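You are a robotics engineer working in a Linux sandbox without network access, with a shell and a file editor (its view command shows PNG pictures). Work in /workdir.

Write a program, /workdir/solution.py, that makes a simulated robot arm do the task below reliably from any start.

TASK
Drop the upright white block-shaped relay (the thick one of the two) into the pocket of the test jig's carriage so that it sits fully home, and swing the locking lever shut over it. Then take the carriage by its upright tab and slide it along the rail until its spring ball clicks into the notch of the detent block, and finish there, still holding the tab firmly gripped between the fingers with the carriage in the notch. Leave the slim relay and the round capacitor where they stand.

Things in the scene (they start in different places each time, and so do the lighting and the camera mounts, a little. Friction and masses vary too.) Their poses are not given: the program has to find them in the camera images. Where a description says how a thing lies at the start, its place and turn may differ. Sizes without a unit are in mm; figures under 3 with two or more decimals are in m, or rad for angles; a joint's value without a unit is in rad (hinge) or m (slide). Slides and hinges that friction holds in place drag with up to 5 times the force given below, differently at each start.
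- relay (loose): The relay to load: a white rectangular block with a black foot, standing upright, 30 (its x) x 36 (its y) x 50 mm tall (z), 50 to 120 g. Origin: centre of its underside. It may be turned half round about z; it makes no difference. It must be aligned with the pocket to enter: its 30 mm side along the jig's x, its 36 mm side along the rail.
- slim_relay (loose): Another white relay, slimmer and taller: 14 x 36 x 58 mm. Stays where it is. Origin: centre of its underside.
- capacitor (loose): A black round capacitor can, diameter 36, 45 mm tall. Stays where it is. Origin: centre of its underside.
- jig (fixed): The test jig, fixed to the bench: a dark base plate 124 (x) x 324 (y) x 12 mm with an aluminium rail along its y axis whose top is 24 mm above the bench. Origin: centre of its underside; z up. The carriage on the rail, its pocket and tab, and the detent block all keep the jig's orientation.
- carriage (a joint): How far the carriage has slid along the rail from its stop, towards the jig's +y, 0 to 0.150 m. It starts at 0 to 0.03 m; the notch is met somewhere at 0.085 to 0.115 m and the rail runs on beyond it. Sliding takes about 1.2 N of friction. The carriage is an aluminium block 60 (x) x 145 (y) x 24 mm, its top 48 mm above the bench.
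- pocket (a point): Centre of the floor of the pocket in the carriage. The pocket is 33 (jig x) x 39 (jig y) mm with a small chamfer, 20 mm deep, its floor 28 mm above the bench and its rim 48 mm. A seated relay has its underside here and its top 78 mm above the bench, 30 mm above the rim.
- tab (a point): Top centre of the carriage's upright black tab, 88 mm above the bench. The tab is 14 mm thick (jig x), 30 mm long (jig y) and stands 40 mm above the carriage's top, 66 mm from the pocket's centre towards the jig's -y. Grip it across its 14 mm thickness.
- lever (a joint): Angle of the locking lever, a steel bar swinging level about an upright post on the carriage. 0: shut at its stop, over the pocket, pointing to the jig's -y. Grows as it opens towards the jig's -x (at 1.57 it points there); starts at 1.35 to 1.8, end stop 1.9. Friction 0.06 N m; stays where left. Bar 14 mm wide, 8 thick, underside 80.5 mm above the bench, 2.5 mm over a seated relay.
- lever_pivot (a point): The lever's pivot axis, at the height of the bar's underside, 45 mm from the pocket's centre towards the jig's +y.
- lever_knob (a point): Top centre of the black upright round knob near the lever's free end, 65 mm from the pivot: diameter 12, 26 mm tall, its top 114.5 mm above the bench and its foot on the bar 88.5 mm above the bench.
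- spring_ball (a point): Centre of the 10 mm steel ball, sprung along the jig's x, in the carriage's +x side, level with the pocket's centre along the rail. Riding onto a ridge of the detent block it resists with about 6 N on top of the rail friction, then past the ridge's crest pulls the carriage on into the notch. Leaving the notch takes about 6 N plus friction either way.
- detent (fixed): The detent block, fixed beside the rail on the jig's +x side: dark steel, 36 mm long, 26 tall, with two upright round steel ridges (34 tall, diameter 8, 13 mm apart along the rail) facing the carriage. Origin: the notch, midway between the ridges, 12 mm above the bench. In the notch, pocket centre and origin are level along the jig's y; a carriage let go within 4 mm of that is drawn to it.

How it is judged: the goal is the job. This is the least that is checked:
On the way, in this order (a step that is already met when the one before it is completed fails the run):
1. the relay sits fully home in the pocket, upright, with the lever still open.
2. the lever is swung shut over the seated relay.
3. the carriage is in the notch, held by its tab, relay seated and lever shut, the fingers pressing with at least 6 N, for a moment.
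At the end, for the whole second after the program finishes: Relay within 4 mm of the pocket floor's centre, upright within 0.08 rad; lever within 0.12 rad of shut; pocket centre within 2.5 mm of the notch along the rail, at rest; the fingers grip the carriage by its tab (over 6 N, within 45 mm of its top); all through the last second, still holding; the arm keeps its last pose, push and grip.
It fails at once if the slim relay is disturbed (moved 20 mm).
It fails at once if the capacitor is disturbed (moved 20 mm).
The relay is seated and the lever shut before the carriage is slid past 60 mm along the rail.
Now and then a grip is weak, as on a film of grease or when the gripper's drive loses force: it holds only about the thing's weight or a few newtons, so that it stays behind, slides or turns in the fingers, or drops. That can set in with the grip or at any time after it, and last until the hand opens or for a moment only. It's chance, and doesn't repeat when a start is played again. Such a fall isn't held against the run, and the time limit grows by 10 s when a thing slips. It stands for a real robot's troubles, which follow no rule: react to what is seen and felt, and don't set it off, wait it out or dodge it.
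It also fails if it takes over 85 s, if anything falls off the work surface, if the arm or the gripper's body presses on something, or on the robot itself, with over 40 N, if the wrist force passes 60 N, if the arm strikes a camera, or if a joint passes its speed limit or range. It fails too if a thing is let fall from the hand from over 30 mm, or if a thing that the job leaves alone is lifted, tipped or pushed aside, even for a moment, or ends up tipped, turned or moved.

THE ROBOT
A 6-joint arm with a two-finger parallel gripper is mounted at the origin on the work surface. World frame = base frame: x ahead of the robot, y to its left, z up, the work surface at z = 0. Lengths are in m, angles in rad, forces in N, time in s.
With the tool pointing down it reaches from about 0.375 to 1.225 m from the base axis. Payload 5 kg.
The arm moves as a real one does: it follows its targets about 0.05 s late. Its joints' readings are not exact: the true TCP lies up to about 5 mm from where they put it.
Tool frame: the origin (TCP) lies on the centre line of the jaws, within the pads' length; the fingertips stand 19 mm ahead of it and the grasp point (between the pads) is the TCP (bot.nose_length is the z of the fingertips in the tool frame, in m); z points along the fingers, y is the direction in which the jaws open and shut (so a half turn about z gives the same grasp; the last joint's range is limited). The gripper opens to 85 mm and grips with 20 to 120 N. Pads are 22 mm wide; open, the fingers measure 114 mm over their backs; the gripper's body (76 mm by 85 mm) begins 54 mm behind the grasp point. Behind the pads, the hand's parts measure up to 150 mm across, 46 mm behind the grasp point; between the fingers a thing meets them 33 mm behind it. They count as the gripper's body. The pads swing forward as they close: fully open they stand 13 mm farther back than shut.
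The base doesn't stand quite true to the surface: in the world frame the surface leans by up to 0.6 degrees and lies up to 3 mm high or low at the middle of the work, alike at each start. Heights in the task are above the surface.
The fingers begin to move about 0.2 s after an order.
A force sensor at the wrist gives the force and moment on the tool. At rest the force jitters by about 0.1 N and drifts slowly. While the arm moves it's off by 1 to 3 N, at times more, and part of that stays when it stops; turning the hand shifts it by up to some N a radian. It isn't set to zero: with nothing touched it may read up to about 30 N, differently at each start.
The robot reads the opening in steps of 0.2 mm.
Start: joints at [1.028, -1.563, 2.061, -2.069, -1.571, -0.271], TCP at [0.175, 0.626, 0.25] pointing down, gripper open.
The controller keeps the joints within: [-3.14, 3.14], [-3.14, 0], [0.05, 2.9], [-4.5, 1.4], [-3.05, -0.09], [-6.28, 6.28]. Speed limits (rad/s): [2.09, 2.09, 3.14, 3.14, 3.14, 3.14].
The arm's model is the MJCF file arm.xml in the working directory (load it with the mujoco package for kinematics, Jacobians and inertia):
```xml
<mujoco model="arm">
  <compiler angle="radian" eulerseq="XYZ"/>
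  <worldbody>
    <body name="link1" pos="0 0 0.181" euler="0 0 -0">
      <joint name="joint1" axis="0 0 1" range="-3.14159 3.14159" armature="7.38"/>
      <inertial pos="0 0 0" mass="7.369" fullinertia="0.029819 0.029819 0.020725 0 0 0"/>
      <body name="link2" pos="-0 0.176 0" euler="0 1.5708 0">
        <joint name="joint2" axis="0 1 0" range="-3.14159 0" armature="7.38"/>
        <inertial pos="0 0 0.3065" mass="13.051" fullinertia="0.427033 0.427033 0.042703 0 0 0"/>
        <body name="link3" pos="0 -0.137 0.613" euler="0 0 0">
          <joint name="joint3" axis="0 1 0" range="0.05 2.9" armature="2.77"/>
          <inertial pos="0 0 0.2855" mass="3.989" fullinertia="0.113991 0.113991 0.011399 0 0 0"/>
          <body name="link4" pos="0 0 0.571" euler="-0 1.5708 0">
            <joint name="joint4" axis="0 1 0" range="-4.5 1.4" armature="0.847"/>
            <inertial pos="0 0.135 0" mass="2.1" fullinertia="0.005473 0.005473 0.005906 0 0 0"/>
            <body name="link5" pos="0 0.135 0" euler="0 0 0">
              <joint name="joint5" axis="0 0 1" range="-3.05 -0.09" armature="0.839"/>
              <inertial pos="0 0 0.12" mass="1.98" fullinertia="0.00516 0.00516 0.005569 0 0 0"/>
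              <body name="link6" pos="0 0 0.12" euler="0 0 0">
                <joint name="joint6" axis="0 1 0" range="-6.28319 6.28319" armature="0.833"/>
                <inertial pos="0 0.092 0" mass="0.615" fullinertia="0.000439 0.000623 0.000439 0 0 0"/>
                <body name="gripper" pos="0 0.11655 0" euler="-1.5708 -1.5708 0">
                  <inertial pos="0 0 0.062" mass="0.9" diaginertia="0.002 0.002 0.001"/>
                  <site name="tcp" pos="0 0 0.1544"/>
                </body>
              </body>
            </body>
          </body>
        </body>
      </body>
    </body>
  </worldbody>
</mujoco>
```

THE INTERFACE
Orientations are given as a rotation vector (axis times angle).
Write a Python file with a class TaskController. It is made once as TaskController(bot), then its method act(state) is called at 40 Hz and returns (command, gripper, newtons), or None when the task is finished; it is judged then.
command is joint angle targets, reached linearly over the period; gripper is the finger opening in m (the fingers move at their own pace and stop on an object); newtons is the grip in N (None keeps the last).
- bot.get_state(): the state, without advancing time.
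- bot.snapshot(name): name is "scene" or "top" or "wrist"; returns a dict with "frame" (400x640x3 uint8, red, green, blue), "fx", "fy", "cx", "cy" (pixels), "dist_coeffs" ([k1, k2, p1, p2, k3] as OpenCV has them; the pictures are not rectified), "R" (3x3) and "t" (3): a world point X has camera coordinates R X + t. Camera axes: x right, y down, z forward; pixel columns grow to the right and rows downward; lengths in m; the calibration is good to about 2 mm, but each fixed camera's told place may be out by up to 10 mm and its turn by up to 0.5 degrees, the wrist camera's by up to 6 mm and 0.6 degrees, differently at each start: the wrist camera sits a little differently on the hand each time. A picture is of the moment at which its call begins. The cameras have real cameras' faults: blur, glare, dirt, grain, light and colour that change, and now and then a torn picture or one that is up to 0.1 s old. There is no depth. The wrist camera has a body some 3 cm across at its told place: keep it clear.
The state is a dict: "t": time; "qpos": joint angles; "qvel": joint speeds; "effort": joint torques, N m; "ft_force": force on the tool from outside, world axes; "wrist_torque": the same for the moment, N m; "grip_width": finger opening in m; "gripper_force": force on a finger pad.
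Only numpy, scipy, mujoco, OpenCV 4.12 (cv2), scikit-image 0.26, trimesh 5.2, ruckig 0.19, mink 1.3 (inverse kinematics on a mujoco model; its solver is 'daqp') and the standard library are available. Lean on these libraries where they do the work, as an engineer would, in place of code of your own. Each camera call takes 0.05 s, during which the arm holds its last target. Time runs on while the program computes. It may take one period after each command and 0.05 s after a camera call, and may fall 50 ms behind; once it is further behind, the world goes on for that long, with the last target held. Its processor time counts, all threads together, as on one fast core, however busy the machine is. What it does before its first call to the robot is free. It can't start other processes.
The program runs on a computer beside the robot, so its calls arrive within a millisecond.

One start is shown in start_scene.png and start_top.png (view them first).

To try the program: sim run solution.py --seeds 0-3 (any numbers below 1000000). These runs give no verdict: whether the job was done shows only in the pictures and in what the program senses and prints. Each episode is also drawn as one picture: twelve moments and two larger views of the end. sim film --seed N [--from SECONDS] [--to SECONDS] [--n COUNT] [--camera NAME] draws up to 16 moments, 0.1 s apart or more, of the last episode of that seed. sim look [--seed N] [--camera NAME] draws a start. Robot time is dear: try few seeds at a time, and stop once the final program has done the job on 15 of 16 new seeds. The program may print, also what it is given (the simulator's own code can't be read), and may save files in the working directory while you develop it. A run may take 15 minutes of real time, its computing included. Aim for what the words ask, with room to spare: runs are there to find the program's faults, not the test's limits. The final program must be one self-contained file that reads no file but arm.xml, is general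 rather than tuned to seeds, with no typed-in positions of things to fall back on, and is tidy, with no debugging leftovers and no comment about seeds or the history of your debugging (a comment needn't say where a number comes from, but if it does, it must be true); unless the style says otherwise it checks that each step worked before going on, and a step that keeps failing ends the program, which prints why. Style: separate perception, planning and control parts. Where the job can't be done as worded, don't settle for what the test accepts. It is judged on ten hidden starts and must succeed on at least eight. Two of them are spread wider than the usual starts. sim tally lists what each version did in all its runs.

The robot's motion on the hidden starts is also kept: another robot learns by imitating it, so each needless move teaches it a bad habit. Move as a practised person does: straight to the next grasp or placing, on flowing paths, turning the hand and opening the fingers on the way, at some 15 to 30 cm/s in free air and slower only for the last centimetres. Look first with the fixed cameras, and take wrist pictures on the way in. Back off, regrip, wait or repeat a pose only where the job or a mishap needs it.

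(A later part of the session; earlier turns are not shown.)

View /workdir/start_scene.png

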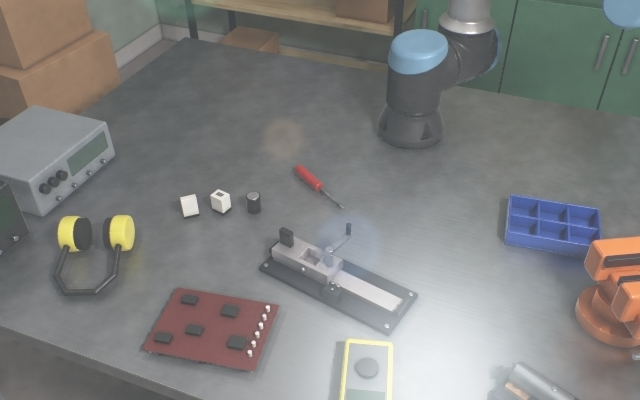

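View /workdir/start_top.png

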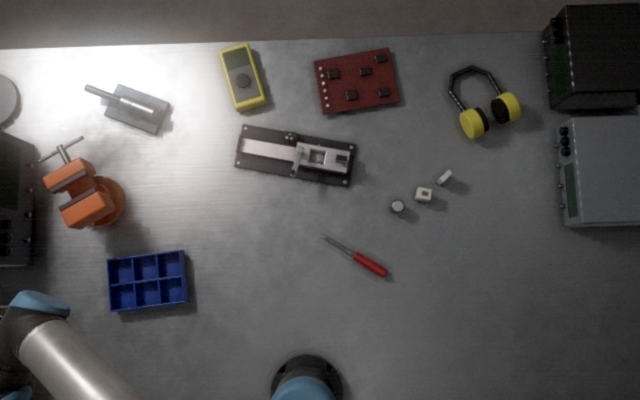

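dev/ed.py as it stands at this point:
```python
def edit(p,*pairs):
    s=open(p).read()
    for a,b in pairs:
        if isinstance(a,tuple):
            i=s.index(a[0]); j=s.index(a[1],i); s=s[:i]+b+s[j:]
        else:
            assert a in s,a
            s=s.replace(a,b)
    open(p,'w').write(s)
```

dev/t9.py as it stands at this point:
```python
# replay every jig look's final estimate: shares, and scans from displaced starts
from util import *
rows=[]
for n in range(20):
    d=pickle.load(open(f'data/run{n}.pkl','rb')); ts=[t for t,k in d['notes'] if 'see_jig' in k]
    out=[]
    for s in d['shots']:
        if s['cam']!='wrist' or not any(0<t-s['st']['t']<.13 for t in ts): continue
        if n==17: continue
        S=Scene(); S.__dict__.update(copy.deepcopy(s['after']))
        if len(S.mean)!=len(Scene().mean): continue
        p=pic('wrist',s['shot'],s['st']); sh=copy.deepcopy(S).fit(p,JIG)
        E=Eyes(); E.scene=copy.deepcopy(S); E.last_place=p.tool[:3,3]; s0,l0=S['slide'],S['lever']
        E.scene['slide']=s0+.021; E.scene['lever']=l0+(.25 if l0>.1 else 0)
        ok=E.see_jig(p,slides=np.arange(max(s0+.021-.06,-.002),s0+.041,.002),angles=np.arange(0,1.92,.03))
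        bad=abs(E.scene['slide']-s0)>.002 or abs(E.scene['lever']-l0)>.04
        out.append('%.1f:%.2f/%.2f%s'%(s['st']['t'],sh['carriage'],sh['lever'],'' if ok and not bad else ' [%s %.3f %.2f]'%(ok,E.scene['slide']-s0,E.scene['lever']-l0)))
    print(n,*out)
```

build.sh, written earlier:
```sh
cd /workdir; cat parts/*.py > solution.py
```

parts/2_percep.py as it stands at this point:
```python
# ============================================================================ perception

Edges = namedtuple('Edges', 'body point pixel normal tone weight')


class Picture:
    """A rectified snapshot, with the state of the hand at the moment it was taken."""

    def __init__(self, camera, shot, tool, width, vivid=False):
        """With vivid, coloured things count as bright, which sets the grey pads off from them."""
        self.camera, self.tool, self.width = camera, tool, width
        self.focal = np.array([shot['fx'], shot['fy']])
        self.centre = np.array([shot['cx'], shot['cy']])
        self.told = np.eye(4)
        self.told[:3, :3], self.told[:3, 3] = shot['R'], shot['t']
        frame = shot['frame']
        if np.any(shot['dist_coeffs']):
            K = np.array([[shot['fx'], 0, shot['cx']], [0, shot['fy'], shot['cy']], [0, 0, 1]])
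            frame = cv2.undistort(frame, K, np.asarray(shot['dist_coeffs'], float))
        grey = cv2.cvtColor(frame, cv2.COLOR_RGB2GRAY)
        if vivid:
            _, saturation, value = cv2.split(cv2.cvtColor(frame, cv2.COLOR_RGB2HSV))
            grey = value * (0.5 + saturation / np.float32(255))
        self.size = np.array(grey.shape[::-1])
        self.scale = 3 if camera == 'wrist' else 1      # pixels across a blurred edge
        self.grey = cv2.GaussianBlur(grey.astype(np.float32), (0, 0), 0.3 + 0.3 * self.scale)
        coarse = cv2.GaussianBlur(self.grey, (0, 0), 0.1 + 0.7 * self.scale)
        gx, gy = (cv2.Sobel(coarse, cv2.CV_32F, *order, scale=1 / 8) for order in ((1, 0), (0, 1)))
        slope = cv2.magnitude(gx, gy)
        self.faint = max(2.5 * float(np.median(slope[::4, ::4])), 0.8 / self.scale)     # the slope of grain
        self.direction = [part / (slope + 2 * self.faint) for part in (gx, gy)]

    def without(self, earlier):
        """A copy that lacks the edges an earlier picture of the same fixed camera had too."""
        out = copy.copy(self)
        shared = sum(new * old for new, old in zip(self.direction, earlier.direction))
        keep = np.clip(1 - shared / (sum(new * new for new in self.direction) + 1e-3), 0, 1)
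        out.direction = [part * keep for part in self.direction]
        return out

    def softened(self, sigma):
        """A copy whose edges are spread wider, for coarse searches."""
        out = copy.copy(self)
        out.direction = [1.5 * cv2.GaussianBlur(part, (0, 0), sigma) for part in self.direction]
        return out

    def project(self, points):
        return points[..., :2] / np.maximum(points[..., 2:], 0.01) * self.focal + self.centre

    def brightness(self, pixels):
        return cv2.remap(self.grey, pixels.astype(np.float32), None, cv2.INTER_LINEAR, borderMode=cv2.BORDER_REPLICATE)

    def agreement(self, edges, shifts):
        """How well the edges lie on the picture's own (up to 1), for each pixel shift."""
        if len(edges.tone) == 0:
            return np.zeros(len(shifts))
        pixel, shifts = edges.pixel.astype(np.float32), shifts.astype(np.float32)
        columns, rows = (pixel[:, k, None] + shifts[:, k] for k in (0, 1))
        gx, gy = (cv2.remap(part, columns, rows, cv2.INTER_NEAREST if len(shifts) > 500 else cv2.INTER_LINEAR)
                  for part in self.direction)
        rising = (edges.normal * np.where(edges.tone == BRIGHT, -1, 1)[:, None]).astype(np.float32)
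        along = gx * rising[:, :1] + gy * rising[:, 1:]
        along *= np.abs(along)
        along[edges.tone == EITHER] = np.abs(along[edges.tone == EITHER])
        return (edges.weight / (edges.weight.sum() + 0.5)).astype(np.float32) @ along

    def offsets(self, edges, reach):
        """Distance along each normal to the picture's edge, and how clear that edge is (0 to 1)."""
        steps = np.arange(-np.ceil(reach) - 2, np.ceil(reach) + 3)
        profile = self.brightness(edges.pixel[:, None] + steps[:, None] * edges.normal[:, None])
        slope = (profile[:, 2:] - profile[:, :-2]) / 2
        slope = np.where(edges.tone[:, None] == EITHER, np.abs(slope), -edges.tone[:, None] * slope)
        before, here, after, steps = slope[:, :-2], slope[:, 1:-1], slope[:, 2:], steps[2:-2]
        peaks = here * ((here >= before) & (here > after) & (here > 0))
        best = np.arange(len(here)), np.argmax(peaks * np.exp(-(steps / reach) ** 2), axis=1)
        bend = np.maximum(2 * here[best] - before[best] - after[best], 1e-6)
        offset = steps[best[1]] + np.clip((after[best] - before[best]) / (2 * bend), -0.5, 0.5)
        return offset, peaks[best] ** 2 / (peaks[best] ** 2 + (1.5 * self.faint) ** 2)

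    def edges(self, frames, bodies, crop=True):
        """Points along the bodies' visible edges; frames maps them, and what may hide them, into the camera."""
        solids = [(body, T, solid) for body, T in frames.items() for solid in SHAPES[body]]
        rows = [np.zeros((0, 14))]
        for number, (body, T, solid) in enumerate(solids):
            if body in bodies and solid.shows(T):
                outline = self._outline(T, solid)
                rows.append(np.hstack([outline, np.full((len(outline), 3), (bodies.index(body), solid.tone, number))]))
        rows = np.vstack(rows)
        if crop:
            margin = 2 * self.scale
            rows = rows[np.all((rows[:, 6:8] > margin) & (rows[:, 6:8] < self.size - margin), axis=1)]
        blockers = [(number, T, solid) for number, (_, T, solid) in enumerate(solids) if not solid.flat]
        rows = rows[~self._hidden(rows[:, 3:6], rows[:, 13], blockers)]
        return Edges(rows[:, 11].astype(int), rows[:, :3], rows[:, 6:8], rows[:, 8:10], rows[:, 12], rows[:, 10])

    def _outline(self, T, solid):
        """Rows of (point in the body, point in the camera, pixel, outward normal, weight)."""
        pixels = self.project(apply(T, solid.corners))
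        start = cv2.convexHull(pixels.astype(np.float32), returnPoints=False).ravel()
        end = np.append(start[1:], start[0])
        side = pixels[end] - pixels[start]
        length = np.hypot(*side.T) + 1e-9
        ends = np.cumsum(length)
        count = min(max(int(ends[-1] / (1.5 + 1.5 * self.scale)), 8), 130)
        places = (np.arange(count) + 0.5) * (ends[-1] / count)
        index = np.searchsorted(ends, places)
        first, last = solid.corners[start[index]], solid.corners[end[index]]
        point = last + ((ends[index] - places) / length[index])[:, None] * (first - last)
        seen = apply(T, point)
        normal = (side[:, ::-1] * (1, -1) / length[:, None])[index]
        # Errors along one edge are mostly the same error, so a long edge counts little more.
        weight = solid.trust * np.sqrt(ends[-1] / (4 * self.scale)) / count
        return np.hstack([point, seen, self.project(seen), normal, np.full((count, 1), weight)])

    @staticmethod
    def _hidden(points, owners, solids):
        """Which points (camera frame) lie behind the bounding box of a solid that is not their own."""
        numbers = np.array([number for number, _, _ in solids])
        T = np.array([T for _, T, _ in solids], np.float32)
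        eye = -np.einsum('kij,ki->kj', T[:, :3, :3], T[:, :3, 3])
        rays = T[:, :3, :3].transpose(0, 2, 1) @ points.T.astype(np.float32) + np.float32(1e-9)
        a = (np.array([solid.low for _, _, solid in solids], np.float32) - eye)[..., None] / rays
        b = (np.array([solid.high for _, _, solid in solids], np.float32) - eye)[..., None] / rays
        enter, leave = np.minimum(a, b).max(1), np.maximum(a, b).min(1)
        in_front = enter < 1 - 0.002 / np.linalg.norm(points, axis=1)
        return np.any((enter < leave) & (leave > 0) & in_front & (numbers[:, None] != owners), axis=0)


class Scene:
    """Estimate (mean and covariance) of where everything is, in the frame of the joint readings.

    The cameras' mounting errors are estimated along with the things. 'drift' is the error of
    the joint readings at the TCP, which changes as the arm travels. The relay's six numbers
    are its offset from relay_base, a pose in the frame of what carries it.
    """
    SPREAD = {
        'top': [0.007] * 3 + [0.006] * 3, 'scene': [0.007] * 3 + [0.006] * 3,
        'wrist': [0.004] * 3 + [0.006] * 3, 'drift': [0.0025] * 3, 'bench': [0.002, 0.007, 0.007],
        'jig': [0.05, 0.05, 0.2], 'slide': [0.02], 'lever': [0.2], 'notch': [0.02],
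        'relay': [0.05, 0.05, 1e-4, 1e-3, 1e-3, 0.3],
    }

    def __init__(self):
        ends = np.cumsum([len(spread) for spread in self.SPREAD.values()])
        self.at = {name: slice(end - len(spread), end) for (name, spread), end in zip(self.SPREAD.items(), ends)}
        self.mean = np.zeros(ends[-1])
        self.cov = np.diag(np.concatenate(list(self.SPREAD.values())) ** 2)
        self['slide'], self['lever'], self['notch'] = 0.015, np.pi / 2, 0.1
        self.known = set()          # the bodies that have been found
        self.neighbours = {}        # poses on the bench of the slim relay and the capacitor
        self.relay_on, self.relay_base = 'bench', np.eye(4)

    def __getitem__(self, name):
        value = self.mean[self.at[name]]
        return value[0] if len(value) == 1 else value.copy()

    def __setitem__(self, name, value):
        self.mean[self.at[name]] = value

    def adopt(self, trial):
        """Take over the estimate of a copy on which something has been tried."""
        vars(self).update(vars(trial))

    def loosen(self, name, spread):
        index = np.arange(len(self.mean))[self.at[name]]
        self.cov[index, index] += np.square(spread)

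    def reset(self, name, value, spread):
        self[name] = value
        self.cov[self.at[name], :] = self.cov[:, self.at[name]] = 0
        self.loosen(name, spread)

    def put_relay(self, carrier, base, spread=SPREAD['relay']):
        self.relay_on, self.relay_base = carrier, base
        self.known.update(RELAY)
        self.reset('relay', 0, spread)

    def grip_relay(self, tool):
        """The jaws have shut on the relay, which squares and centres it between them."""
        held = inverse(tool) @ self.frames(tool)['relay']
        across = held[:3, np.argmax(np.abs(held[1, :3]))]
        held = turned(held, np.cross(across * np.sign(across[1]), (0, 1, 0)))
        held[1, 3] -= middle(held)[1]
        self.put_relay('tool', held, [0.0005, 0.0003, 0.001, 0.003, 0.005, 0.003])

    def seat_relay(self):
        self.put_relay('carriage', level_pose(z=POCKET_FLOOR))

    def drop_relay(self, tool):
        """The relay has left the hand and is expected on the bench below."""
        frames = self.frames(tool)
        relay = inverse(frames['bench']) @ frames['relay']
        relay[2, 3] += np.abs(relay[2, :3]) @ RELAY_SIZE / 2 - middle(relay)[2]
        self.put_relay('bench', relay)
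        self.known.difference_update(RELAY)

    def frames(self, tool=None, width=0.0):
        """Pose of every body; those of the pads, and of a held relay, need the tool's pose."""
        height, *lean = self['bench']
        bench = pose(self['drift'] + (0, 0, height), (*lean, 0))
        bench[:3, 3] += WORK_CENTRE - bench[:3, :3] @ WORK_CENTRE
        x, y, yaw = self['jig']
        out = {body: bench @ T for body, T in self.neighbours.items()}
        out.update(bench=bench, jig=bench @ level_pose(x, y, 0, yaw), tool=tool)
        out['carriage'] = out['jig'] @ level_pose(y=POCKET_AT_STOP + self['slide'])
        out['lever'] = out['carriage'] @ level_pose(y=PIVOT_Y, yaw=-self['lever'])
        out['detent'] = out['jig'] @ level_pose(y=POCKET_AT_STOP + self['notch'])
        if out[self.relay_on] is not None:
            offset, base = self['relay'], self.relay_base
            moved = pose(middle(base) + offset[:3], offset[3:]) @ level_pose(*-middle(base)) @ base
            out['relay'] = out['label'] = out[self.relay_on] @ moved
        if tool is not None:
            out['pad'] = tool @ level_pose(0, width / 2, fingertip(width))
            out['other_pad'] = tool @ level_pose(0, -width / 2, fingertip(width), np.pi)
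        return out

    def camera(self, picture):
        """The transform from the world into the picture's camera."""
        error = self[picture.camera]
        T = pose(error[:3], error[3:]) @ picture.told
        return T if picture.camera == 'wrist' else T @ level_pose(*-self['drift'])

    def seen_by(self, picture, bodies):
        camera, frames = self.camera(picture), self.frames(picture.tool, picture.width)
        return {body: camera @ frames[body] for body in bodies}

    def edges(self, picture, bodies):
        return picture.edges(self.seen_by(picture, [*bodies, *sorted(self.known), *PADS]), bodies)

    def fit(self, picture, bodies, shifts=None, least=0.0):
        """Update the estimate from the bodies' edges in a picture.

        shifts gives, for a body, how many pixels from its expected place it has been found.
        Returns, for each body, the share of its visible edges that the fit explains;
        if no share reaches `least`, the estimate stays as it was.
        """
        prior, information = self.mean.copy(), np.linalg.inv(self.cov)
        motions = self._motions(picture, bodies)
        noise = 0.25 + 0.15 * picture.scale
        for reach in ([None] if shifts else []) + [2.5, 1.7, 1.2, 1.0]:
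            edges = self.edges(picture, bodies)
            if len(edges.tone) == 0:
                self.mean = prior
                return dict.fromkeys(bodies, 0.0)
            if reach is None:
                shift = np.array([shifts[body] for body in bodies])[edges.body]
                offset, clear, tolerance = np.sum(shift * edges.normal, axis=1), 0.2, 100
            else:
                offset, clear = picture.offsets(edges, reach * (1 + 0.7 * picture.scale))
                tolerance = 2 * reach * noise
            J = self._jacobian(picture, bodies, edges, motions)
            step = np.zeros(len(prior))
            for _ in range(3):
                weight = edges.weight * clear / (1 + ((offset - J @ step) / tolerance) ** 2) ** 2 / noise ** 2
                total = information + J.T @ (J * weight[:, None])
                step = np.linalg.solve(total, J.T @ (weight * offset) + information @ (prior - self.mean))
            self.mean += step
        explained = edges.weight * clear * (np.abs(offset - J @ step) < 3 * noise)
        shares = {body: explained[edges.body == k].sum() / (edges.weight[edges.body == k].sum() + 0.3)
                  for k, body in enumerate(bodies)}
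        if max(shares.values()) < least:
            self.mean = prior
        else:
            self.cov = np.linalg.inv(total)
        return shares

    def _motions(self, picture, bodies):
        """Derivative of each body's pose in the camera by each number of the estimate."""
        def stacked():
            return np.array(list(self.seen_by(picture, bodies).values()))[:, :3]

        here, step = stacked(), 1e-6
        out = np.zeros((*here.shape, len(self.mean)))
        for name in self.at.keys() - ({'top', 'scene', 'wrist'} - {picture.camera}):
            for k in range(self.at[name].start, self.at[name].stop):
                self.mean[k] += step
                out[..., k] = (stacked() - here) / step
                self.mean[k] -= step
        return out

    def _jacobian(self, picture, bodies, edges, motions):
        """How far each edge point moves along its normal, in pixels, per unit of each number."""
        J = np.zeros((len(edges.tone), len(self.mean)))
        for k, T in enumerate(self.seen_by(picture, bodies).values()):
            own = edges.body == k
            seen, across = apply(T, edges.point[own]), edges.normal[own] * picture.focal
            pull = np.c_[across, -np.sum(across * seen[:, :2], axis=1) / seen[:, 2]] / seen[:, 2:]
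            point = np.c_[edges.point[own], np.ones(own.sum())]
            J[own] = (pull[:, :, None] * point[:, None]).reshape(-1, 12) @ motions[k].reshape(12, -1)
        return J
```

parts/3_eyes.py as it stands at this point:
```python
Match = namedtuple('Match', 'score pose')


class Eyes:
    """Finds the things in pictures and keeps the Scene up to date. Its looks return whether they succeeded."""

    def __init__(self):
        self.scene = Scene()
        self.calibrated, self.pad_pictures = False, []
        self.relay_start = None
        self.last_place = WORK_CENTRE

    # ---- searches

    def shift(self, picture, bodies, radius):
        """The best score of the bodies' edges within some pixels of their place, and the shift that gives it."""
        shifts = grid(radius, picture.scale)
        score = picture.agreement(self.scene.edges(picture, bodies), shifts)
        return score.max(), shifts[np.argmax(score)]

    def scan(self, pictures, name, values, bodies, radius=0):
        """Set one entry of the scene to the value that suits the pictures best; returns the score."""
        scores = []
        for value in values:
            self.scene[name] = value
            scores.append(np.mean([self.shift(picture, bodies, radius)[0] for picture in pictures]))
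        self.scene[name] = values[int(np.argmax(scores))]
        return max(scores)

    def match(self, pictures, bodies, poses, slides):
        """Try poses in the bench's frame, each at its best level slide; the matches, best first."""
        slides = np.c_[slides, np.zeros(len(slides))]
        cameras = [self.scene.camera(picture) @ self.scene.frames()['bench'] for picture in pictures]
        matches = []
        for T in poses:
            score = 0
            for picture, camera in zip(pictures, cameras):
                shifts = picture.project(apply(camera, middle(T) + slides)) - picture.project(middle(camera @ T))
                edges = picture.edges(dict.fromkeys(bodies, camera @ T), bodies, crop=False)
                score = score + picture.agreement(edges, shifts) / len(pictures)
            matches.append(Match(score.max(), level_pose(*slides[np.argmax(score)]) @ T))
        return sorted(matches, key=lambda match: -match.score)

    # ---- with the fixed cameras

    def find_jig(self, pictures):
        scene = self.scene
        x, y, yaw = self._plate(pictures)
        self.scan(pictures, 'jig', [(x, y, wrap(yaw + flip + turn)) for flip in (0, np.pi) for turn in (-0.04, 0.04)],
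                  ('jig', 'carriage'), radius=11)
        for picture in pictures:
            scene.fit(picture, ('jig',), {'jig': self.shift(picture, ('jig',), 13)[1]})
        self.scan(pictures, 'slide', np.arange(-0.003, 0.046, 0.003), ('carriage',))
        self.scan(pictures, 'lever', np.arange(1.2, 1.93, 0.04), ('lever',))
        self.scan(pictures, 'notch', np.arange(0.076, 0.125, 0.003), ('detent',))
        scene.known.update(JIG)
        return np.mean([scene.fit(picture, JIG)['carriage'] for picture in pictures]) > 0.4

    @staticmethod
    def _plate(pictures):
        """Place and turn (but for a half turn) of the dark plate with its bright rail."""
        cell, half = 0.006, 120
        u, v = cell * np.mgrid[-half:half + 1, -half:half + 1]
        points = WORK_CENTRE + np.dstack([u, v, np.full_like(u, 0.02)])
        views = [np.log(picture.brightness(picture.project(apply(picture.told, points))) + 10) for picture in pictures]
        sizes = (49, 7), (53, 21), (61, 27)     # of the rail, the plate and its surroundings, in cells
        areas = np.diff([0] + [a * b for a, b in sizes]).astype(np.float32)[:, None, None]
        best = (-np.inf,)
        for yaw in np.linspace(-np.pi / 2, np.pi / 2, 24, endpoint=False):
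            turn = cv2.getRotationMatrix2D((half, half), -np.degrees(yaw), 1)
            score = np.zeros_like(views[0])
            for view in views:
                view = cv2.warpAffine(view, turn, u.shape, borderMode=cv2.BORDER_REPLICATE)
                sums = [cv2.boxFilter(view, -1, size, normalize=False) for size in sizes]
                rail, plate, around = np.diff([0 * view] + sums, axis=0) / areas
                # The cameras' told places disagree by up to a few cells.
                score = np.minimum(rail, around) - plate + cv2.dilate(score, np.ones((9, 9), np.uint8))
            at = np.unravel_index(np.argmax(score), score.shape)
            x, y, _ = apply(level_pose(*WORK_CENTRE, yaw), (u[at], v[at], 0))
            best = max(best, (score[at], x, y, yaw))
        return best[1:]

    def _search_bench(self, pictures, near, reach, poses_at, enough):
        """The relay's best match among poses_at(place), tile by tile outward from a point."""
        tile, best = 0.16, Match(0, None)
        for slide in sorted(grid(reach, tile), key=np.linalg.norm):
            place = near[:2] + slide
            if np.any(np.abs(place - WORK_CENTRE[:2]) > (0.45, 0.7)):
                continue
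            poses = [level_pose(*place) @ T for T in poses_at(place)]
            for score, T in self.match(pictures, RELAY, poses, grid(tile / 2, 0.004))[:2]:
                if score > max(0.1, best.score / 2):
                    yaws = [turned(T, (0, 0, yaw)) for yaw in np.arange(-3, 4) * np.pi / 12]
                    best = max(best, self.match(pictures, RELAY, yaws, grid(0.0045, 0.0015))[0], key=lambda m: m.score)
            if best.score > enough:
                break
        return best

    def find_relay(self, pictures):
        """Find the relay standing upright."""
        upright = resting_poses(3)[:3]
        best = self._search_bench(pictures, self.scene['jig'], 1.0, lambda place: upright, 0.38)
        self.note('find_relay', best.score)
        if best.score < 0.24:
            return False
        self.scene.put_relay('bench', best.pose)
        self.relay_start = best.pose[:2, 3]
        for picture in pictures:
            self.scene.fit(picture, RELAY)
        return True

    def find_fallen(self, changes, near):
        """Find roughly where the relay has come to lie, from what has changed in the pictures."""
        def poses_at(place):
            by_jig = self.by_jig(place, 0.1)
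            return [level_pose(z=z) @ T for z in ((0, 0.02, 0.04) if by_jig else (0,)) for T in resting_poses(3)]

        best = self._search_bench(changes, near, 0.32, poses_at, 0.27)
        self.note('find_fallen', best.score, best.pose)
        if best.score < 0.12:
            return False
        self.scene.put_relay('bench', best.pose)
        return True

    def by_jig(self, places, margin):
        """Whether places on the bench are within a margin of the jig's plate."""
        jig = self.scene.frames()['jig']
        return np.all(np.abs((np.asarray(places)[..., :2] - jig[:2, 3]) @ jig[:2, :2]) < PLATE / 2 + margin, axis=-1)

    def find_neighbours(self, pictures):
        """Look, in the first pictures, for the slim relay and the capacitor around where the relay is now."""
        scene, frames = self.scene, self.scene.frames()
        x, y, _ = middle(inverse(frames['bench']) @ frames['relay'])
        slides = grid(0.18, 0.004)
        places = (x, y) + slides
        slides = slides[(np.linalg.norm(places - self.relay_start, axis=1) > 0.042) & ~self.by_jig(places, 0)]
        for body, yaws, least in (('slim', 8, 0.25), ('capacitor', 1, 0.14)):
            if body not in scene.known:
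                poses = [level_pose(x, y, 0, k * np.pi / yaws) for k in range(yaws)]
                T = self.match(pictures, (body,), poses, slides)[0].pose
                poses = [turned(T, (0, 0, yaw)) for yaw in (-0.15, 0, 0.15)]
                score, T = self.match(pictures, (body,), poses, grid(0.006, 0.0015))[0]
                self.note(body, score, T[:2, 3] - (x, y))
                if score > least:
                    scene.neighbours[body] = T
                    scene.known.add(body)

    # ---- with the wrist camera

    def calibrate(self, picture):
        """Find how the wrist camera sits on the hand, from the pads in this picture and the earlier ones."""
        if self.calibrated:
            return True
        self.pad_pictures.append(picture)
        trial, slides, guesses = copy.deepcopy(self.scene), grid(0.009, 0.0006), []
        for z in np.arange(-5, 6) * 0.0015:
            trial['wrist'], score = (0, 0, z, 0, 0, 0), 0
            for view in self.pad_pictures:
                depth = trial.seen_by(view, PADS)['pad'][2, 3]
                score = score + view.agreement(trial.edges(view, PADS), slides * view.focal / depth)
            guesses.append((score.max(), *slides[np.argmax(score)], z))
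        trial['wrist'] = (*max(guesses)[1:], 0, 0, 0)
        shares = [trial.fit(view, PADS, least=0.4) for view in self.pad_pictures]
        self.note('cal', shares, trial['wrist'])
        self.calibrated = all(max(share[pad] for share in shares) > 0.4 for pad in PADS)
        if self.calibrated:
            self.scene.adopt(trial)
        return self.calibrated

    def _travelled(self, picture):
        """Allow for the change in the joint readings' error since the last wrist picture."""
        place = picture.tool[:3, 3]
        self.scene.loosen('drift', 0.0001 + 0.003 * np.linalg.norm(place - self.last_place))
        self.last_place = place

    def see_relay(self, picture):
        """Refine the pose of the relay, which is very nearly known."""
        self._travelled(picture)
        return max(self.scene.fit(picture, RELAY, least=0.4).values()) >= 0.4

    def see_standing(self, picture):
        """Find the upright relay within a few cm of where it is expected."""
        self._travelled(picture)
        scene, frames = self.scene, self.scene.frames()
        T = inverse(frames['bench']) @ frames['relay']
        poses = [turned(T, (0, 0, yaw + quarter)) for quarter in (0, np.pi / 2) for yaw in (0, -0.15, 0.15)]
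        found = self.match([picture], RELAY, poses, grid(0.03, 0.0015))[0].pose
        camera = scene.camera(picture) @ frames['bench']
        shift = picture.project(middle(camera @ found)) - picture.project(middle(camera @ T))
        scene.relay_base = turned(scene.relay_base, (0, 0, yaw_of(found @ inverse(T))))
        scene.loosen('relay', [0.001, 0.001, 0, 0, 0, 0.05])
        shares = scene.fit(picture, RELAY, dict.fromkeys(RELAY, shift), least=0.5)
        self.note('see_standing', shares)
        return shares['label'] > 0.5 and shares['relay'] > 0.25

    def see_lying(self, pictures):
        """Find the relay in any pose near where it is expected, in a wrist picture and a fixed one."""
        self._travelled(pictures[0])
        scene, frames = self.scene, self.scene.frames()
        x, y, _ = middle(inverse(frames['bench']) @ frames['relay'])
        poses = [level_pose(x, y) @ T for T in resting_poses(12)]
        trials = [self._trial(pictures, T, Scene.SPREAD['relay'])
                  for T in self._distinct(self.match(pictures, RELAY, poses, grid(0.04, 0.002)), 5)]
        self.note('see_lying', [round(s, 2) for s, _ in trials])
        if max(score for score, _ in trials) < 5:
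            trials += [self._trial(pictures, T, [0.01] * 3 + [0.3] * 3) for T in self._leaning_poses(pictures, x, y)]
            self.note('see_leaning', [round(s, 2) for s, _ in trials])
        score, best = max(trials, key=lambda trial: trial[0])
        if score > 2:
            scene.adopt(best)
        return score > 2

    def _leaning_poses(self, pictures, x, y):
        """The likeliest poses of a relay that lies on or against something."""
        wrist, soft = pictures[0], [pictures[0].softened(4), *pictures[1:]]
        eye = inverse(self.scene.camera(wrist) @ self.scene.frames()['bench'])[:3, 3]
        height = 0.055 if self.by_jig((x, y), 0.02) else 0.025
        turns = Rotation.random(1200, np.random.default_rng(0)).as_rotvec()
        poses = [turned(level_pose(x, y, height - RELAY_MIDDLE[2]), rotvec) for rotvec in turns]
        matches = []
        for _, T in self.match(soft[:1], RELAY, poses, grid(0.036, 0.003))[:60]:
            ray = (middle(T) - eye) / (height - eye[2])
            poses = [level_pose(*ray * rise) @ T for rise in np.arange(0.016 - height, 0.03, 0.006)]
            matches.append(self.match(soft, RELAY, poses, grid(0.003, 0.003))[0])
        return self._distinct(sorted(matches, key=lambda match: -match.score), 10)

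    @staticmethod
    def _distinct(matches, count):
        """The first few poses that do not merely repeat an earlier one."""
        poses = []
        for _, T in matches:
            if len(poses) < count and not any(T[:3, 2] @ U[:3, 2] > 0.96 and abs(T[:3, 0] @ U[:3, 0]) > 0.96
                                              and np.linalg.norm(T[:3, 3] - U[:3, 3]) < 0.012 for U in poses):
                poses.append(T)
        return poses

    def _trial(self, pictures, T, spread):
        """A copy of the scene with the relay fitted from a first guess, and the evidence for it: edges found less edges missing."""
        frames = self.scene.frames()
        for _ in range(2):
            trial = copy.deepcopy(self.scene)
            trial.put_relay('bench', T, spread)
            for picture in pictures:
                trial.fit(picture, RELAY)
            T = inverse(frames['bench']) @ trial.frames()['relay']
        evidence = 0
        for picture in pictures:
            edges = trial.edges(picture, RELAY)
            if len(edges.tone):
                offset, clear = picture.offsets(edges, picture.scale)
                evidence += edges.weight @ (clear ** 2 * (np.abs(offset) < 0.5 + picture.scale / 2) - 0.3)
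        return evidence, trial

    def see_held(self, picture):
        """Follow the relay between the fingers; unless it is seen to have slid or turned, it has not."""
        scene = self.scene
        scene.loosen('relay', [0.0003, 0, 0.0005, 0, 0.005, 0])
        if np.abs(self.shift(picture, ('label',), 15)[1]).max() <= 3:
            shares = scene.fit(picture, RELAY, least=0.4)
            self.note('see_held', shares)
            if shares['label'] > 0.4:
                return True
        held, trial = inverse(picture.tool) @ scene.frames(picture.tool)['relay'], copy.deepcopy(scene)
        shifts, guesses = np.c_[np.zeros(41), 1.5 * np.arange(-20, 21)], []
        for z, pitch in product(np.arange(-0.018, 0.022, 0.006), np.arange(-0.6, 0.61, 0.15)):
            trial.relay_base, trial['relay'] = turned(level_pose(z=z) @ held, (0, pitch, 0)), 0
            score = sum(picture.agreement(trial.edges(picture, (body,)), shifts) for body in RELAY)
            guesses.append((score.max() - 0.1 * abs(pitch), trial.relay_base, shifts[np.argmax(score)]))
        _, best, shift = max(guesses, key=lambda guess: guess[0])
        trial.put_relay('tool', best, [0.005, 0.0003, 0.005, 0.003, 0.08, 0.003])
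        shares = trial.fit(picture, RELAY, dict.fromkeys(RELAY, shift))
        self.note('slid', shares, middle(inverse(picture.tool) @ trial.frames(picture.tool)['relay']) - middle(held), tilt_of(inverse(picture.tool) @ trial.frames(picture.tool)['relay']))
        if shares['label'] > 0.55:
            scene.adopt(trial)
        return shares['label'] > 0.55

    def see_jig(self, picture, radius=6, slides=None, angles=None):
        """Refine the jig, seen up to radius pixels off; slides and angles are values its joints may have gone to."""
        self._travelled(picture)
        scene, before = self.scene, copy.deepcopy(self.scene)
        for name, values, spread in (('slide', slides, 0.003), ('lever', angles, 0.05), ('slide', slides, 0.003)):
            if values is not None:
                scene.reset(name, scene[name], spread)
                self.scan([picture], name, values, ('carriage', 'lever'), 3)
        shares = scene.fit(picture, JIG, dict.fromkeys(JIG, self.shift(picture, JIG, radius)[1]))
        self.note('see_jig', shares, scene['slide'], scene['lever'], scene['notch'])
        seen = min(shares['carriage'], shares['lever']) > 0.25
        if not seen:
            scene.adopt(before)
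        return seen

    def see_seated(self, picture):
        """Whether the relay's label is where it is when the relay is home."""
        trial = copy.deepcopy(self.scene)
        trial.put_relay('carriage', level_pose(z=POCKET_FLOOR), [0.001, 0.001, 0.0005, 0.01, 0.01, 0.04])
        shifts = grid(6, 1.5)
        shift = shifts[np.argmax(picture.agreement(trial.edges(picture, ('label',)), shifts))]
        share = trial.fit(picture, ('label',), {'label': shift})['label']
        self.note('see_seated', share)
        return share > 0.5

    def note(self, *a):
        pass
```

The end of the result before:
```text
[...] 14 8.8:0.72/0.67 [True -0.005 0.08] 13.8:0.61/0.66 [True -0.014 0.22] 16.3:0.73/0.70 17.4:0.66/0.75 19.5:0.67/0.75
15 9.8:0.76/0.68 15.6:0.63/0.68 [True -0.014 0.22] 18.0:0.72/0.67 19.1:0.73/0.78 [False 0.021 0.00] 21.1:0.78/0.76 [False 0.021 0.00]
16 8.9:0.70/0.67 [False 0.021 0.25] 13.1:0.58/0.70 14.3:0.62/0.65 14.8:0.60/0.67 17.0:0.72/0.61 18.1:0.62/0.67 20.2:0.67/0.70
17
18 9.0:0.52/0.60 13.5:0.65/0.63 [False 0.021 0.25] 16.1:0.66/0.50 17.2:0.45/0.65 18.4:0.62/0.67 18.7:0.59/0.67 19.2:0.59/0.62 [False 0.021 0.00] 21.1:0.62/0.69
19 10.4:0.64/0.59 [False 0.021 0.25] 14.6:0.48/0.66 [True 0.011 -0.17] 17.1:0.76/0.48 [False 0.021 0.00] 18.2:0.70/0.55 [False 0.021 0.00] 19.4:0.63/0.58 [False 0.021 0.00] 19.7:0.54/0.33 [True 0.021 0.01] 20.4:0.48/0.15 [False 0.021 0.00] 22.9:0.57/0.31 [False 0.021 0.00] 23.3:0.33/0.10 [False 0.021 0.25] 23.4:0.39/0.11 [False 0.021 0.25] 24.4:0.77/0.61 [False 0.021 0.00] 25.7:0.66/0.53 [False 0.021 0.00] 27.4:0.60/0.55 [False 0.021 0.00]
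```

```bash
cd /workdir && export OMP_NUM_THREADS=1; python - <<'P'
import sys; sys.path.insert(0,'dev'); from ed import edit
edit('parts/2_percep.py',
("Edges = namedtuple('Edges', 'body point pixel normal tone weight')","Edges = namedtuple('Edges', 'body point seen pixel normal tone weight')"),
('''        """How well the edges lie on the picture's own (up to 1), for each pixel shift."""
        if len(edges.tone) == 0:
            return np.zeros(len(shifts))
''','''        """How well the edges lie on the picture's own (up to 1), for each pixel shift (common, or one a point)."""
        count = shifts.shape[-2]
        if len(edges.tone) == 0:
            return np.zeros(count)
'''),
("shifts[:, k] for k in (0, 1))","shifts[..., k] for k in (0, 1))"),
("if len(shifts) > 500 else","if count > 500 else"),
("        return Edges(rows[:, 11].astype(int), rows[:, :3], rows[:, 6:8], rows[:, 8:10], rows[:, 12], rows[:, 10])",
 "        point, seen, pixel, normal, weight, body, tone, _ = np.split(rows, [3, 6, 8, 10, 11, 12, 13], axis=1)\n        return Edges(body.ravel().astype(int), point, seen, pixel, normal, tone.ravel(), weight.ravel())"),
(('    def _jacobian(self','        return J\n'),
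'''    def _jacobian(self, picture, edges, motions):
        """How far each edge point moves along its normal, in pixels, per unit of each number."""
        seen, across = edges.seen, edges.normal * picture.focal
        pull = np.c_[across, -np.sum(across * seen[:, :2], axis=1) / seen[:, 2]] / seen[:, 2:]
        by_pose = (pull[:, :, None] * np.c_[edges.point, np.ones(len(seen))][:, None]).reshape(-1, 12)
        J = np.zeros((len(seen), len(self.mean)))
        for k, motion in enumerate(motions):
            J[edges.body == k] = by_pose[edges.body == k] @ motion.reshape(12, -1)
'''),
("self._jacobian(picture, bodies, edges, motions)","self._jacobian(picture, edges, motions)"))
edit('parts/3_eyes.py',
(('    def see_jig(self, picture','    def see_seated('),
'''    def see_jig(self, picture, radius=6, slid=0.0, swung=0.0):
        """Refine the jig, seen up to radius pixels off; carriage and lever may have slid and swung by so much."""
        self._travelled(picture)
        trial = copy.deepcopy(self.scene)
        if slid:
            self._find_joints(trial, picture.softened(2), slid, swung)
        shifts = grid(radius, picture.scale)
        shift = shifts[np.argmax(picture.agreement(trial.edges(picture, JIG), shifts))]
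        shares = trial.fit(picture, JIG, dict.fromkeys(JIG, shift))
        self.note('see_jig', shares, trial['slide'], trial['lever'], trial['notch'])
        seen = min(shares['carriage'], shares['lever']) > 0.3
        if seen:
            self.scene.adopt(trial)
        return seen

    @staticmethod
    def _find_joints(scene, picture, slid, swung):
        """Set the carriage's slide and the lever's angle to the pair, within reach, that suits a picture best."""
        bodies, guesses = ('carriage', 'lever'), []
        slides = np.unique(np.clip(scene['slide'] + np.arange(-slid, slid + 1e-6, 0.001), -0.002, 0.152))
        for angle in np.unique(np.clip(scene['lever'] + np.arange(-swung, swung + 1e-6, 0.025), 0, 1.9)):
            scene['lever'] = angle
            frames = scene.seen_by(picture, bodies)
            edges = picture.edges(frames, bodies, crop=False)
            moved_to = edges.seen[:, None] + np.outer(slides - scene['slide'], frames['carriage'][:3, 1])
            score = picture.agreement(edges, picture.project(moved_to) - edges.pixel[:, None]) * edges.weight.sum()
            guesses.append((score.max(), slides[np.argmax(score)], angle))
        _, slide, angle = max(guesses)
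        scene.reset('slide', slide, 0.003)
        scene.reset('lever', angle, 0.05)

'''))
P
sh dev/build.sh; sed -i 's/ok=E.see_jig(p,slides.*/t=time.time(); ok=E.see_jig(p,slid=.06,swung=2); t=time.time()-t/' dev/t9.py; echo "print(t)" >> dev/t9.py; python dev/t9.py
```

```text
0
1
2
3
4 9.7:0.77/0.77 17.2:0.63/0.74 19.5:0.76/0.61 20.6:0.63/0.56 22.8:0.71/0.36 [True 0.005 -0.00] 24.0:0.78/0.60 25.1:0.73/0.55 25.6:0.69/0.59
5 7.7:0.70/0.73 15.5:0.62/0.70 18.0:0.71/0.66 19.1:0.62/0.62 21.4:0.61/0.66
6 8.6:0.71/0.65 16.1:0.52/0.69 18.5:0.76/0.68 19.6:0.81/0.73 21.9:0.77/0.75
7 8.4:0.74/0.69 16.1:0.56/0.67 18.6:0.79/0.55 19.7:0.75/0.65 22.0:0.72/0.62
8 12.4:0.65/0.75 16.5:0.68/0.73 18.9:0.76/0.45 20.0:0.78/0.67 22.3:0.69/0.73
9 39.4:0.70/0.71 43.7:0.70/0.67 46.3:0.70/0.61 47.4:0.65/0.76 49.6:0.71/0.76
10 11.9:0.74/0.00 [False 0.021 0.25] 21.2:0.62/0.00 [False 0.021 0.25] 52.2:0.73/0.67 56.3:0.55/0.68 58.6:0.78/0.47 59.7:0.69/0.66 61.8:0.75/0.74
11 22.1:0.00/0.00 [False 0.021 0.25] 41.6:0.68/0.00 [False 0.021 0.25] 46.9:0.74/0.68 51.1:0.70/0.69 53.5:0.74/0.56 54.6:0.71/0.62 56.8:0.72/0.65
12 12.9:0.59/0.69 42.8:0.51/0.68 47.1:0.61/0.65 49.7:0.66/0.62 50.8:0.50/0.74 52.8:0.53/0.76
13 8.7:0.61/0.67 9.5:0.72/0.79 15.1:0.68/0.70 20.6:0.68/0.74 35.5:0.64/0.70 39.7:0.68/0.71 42.4:0.71/0.56 43.5:0.69/0.70 45.7:0.71/0.72
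14 8.8:0.72/0.67 13.8:0.61/0.66 16.3:0.73/0.70 17.4:0.66/0.75 19.5:0.67/0.75
15 9.8:0.76/0.68 15.6:0.63/0.68 18.0:0.72/0.67 19.1:0.73/0.78 21.1:0.78/0.76
16 8.9:0.70/0.67 13.1:0.58/0.70 14.3:0.62/0.65 14.8:0.60/0.67 17.0:0.72/0.61 18.1:0.62/0.67 20.2:0.67/0.70
17
18 9.0:0.52/0.60 13.5:0.65/0.63 16.1:0.66/0.50 17.2:0.45/0.65 18.4:0.62/0.67 18.7:0.59/0.67 19.2:0.59/0.62 21.1:0.62/0.69
19 10.4:0.64/0.59 14.6:0.48/0.66 17.1:0.76/0.48 18.2:0.70/0.55 19.4:0.63/0.58 19.7:0.54/0.33 [True 0.021 0.01] 20.4:0.48/0.15 [True 0.021 0.01] 22.9:0.57/0.31 [True 0.038 0.00] 23.3:0.33/0.10 [True 0.020 -0.36] 23.4:0.39/0.11 [True 0.020 -0.36] 24.4:0.77/0.61 25.7:0.66/0.53 27.4:0.60/0.55
0.5611743927001953
```

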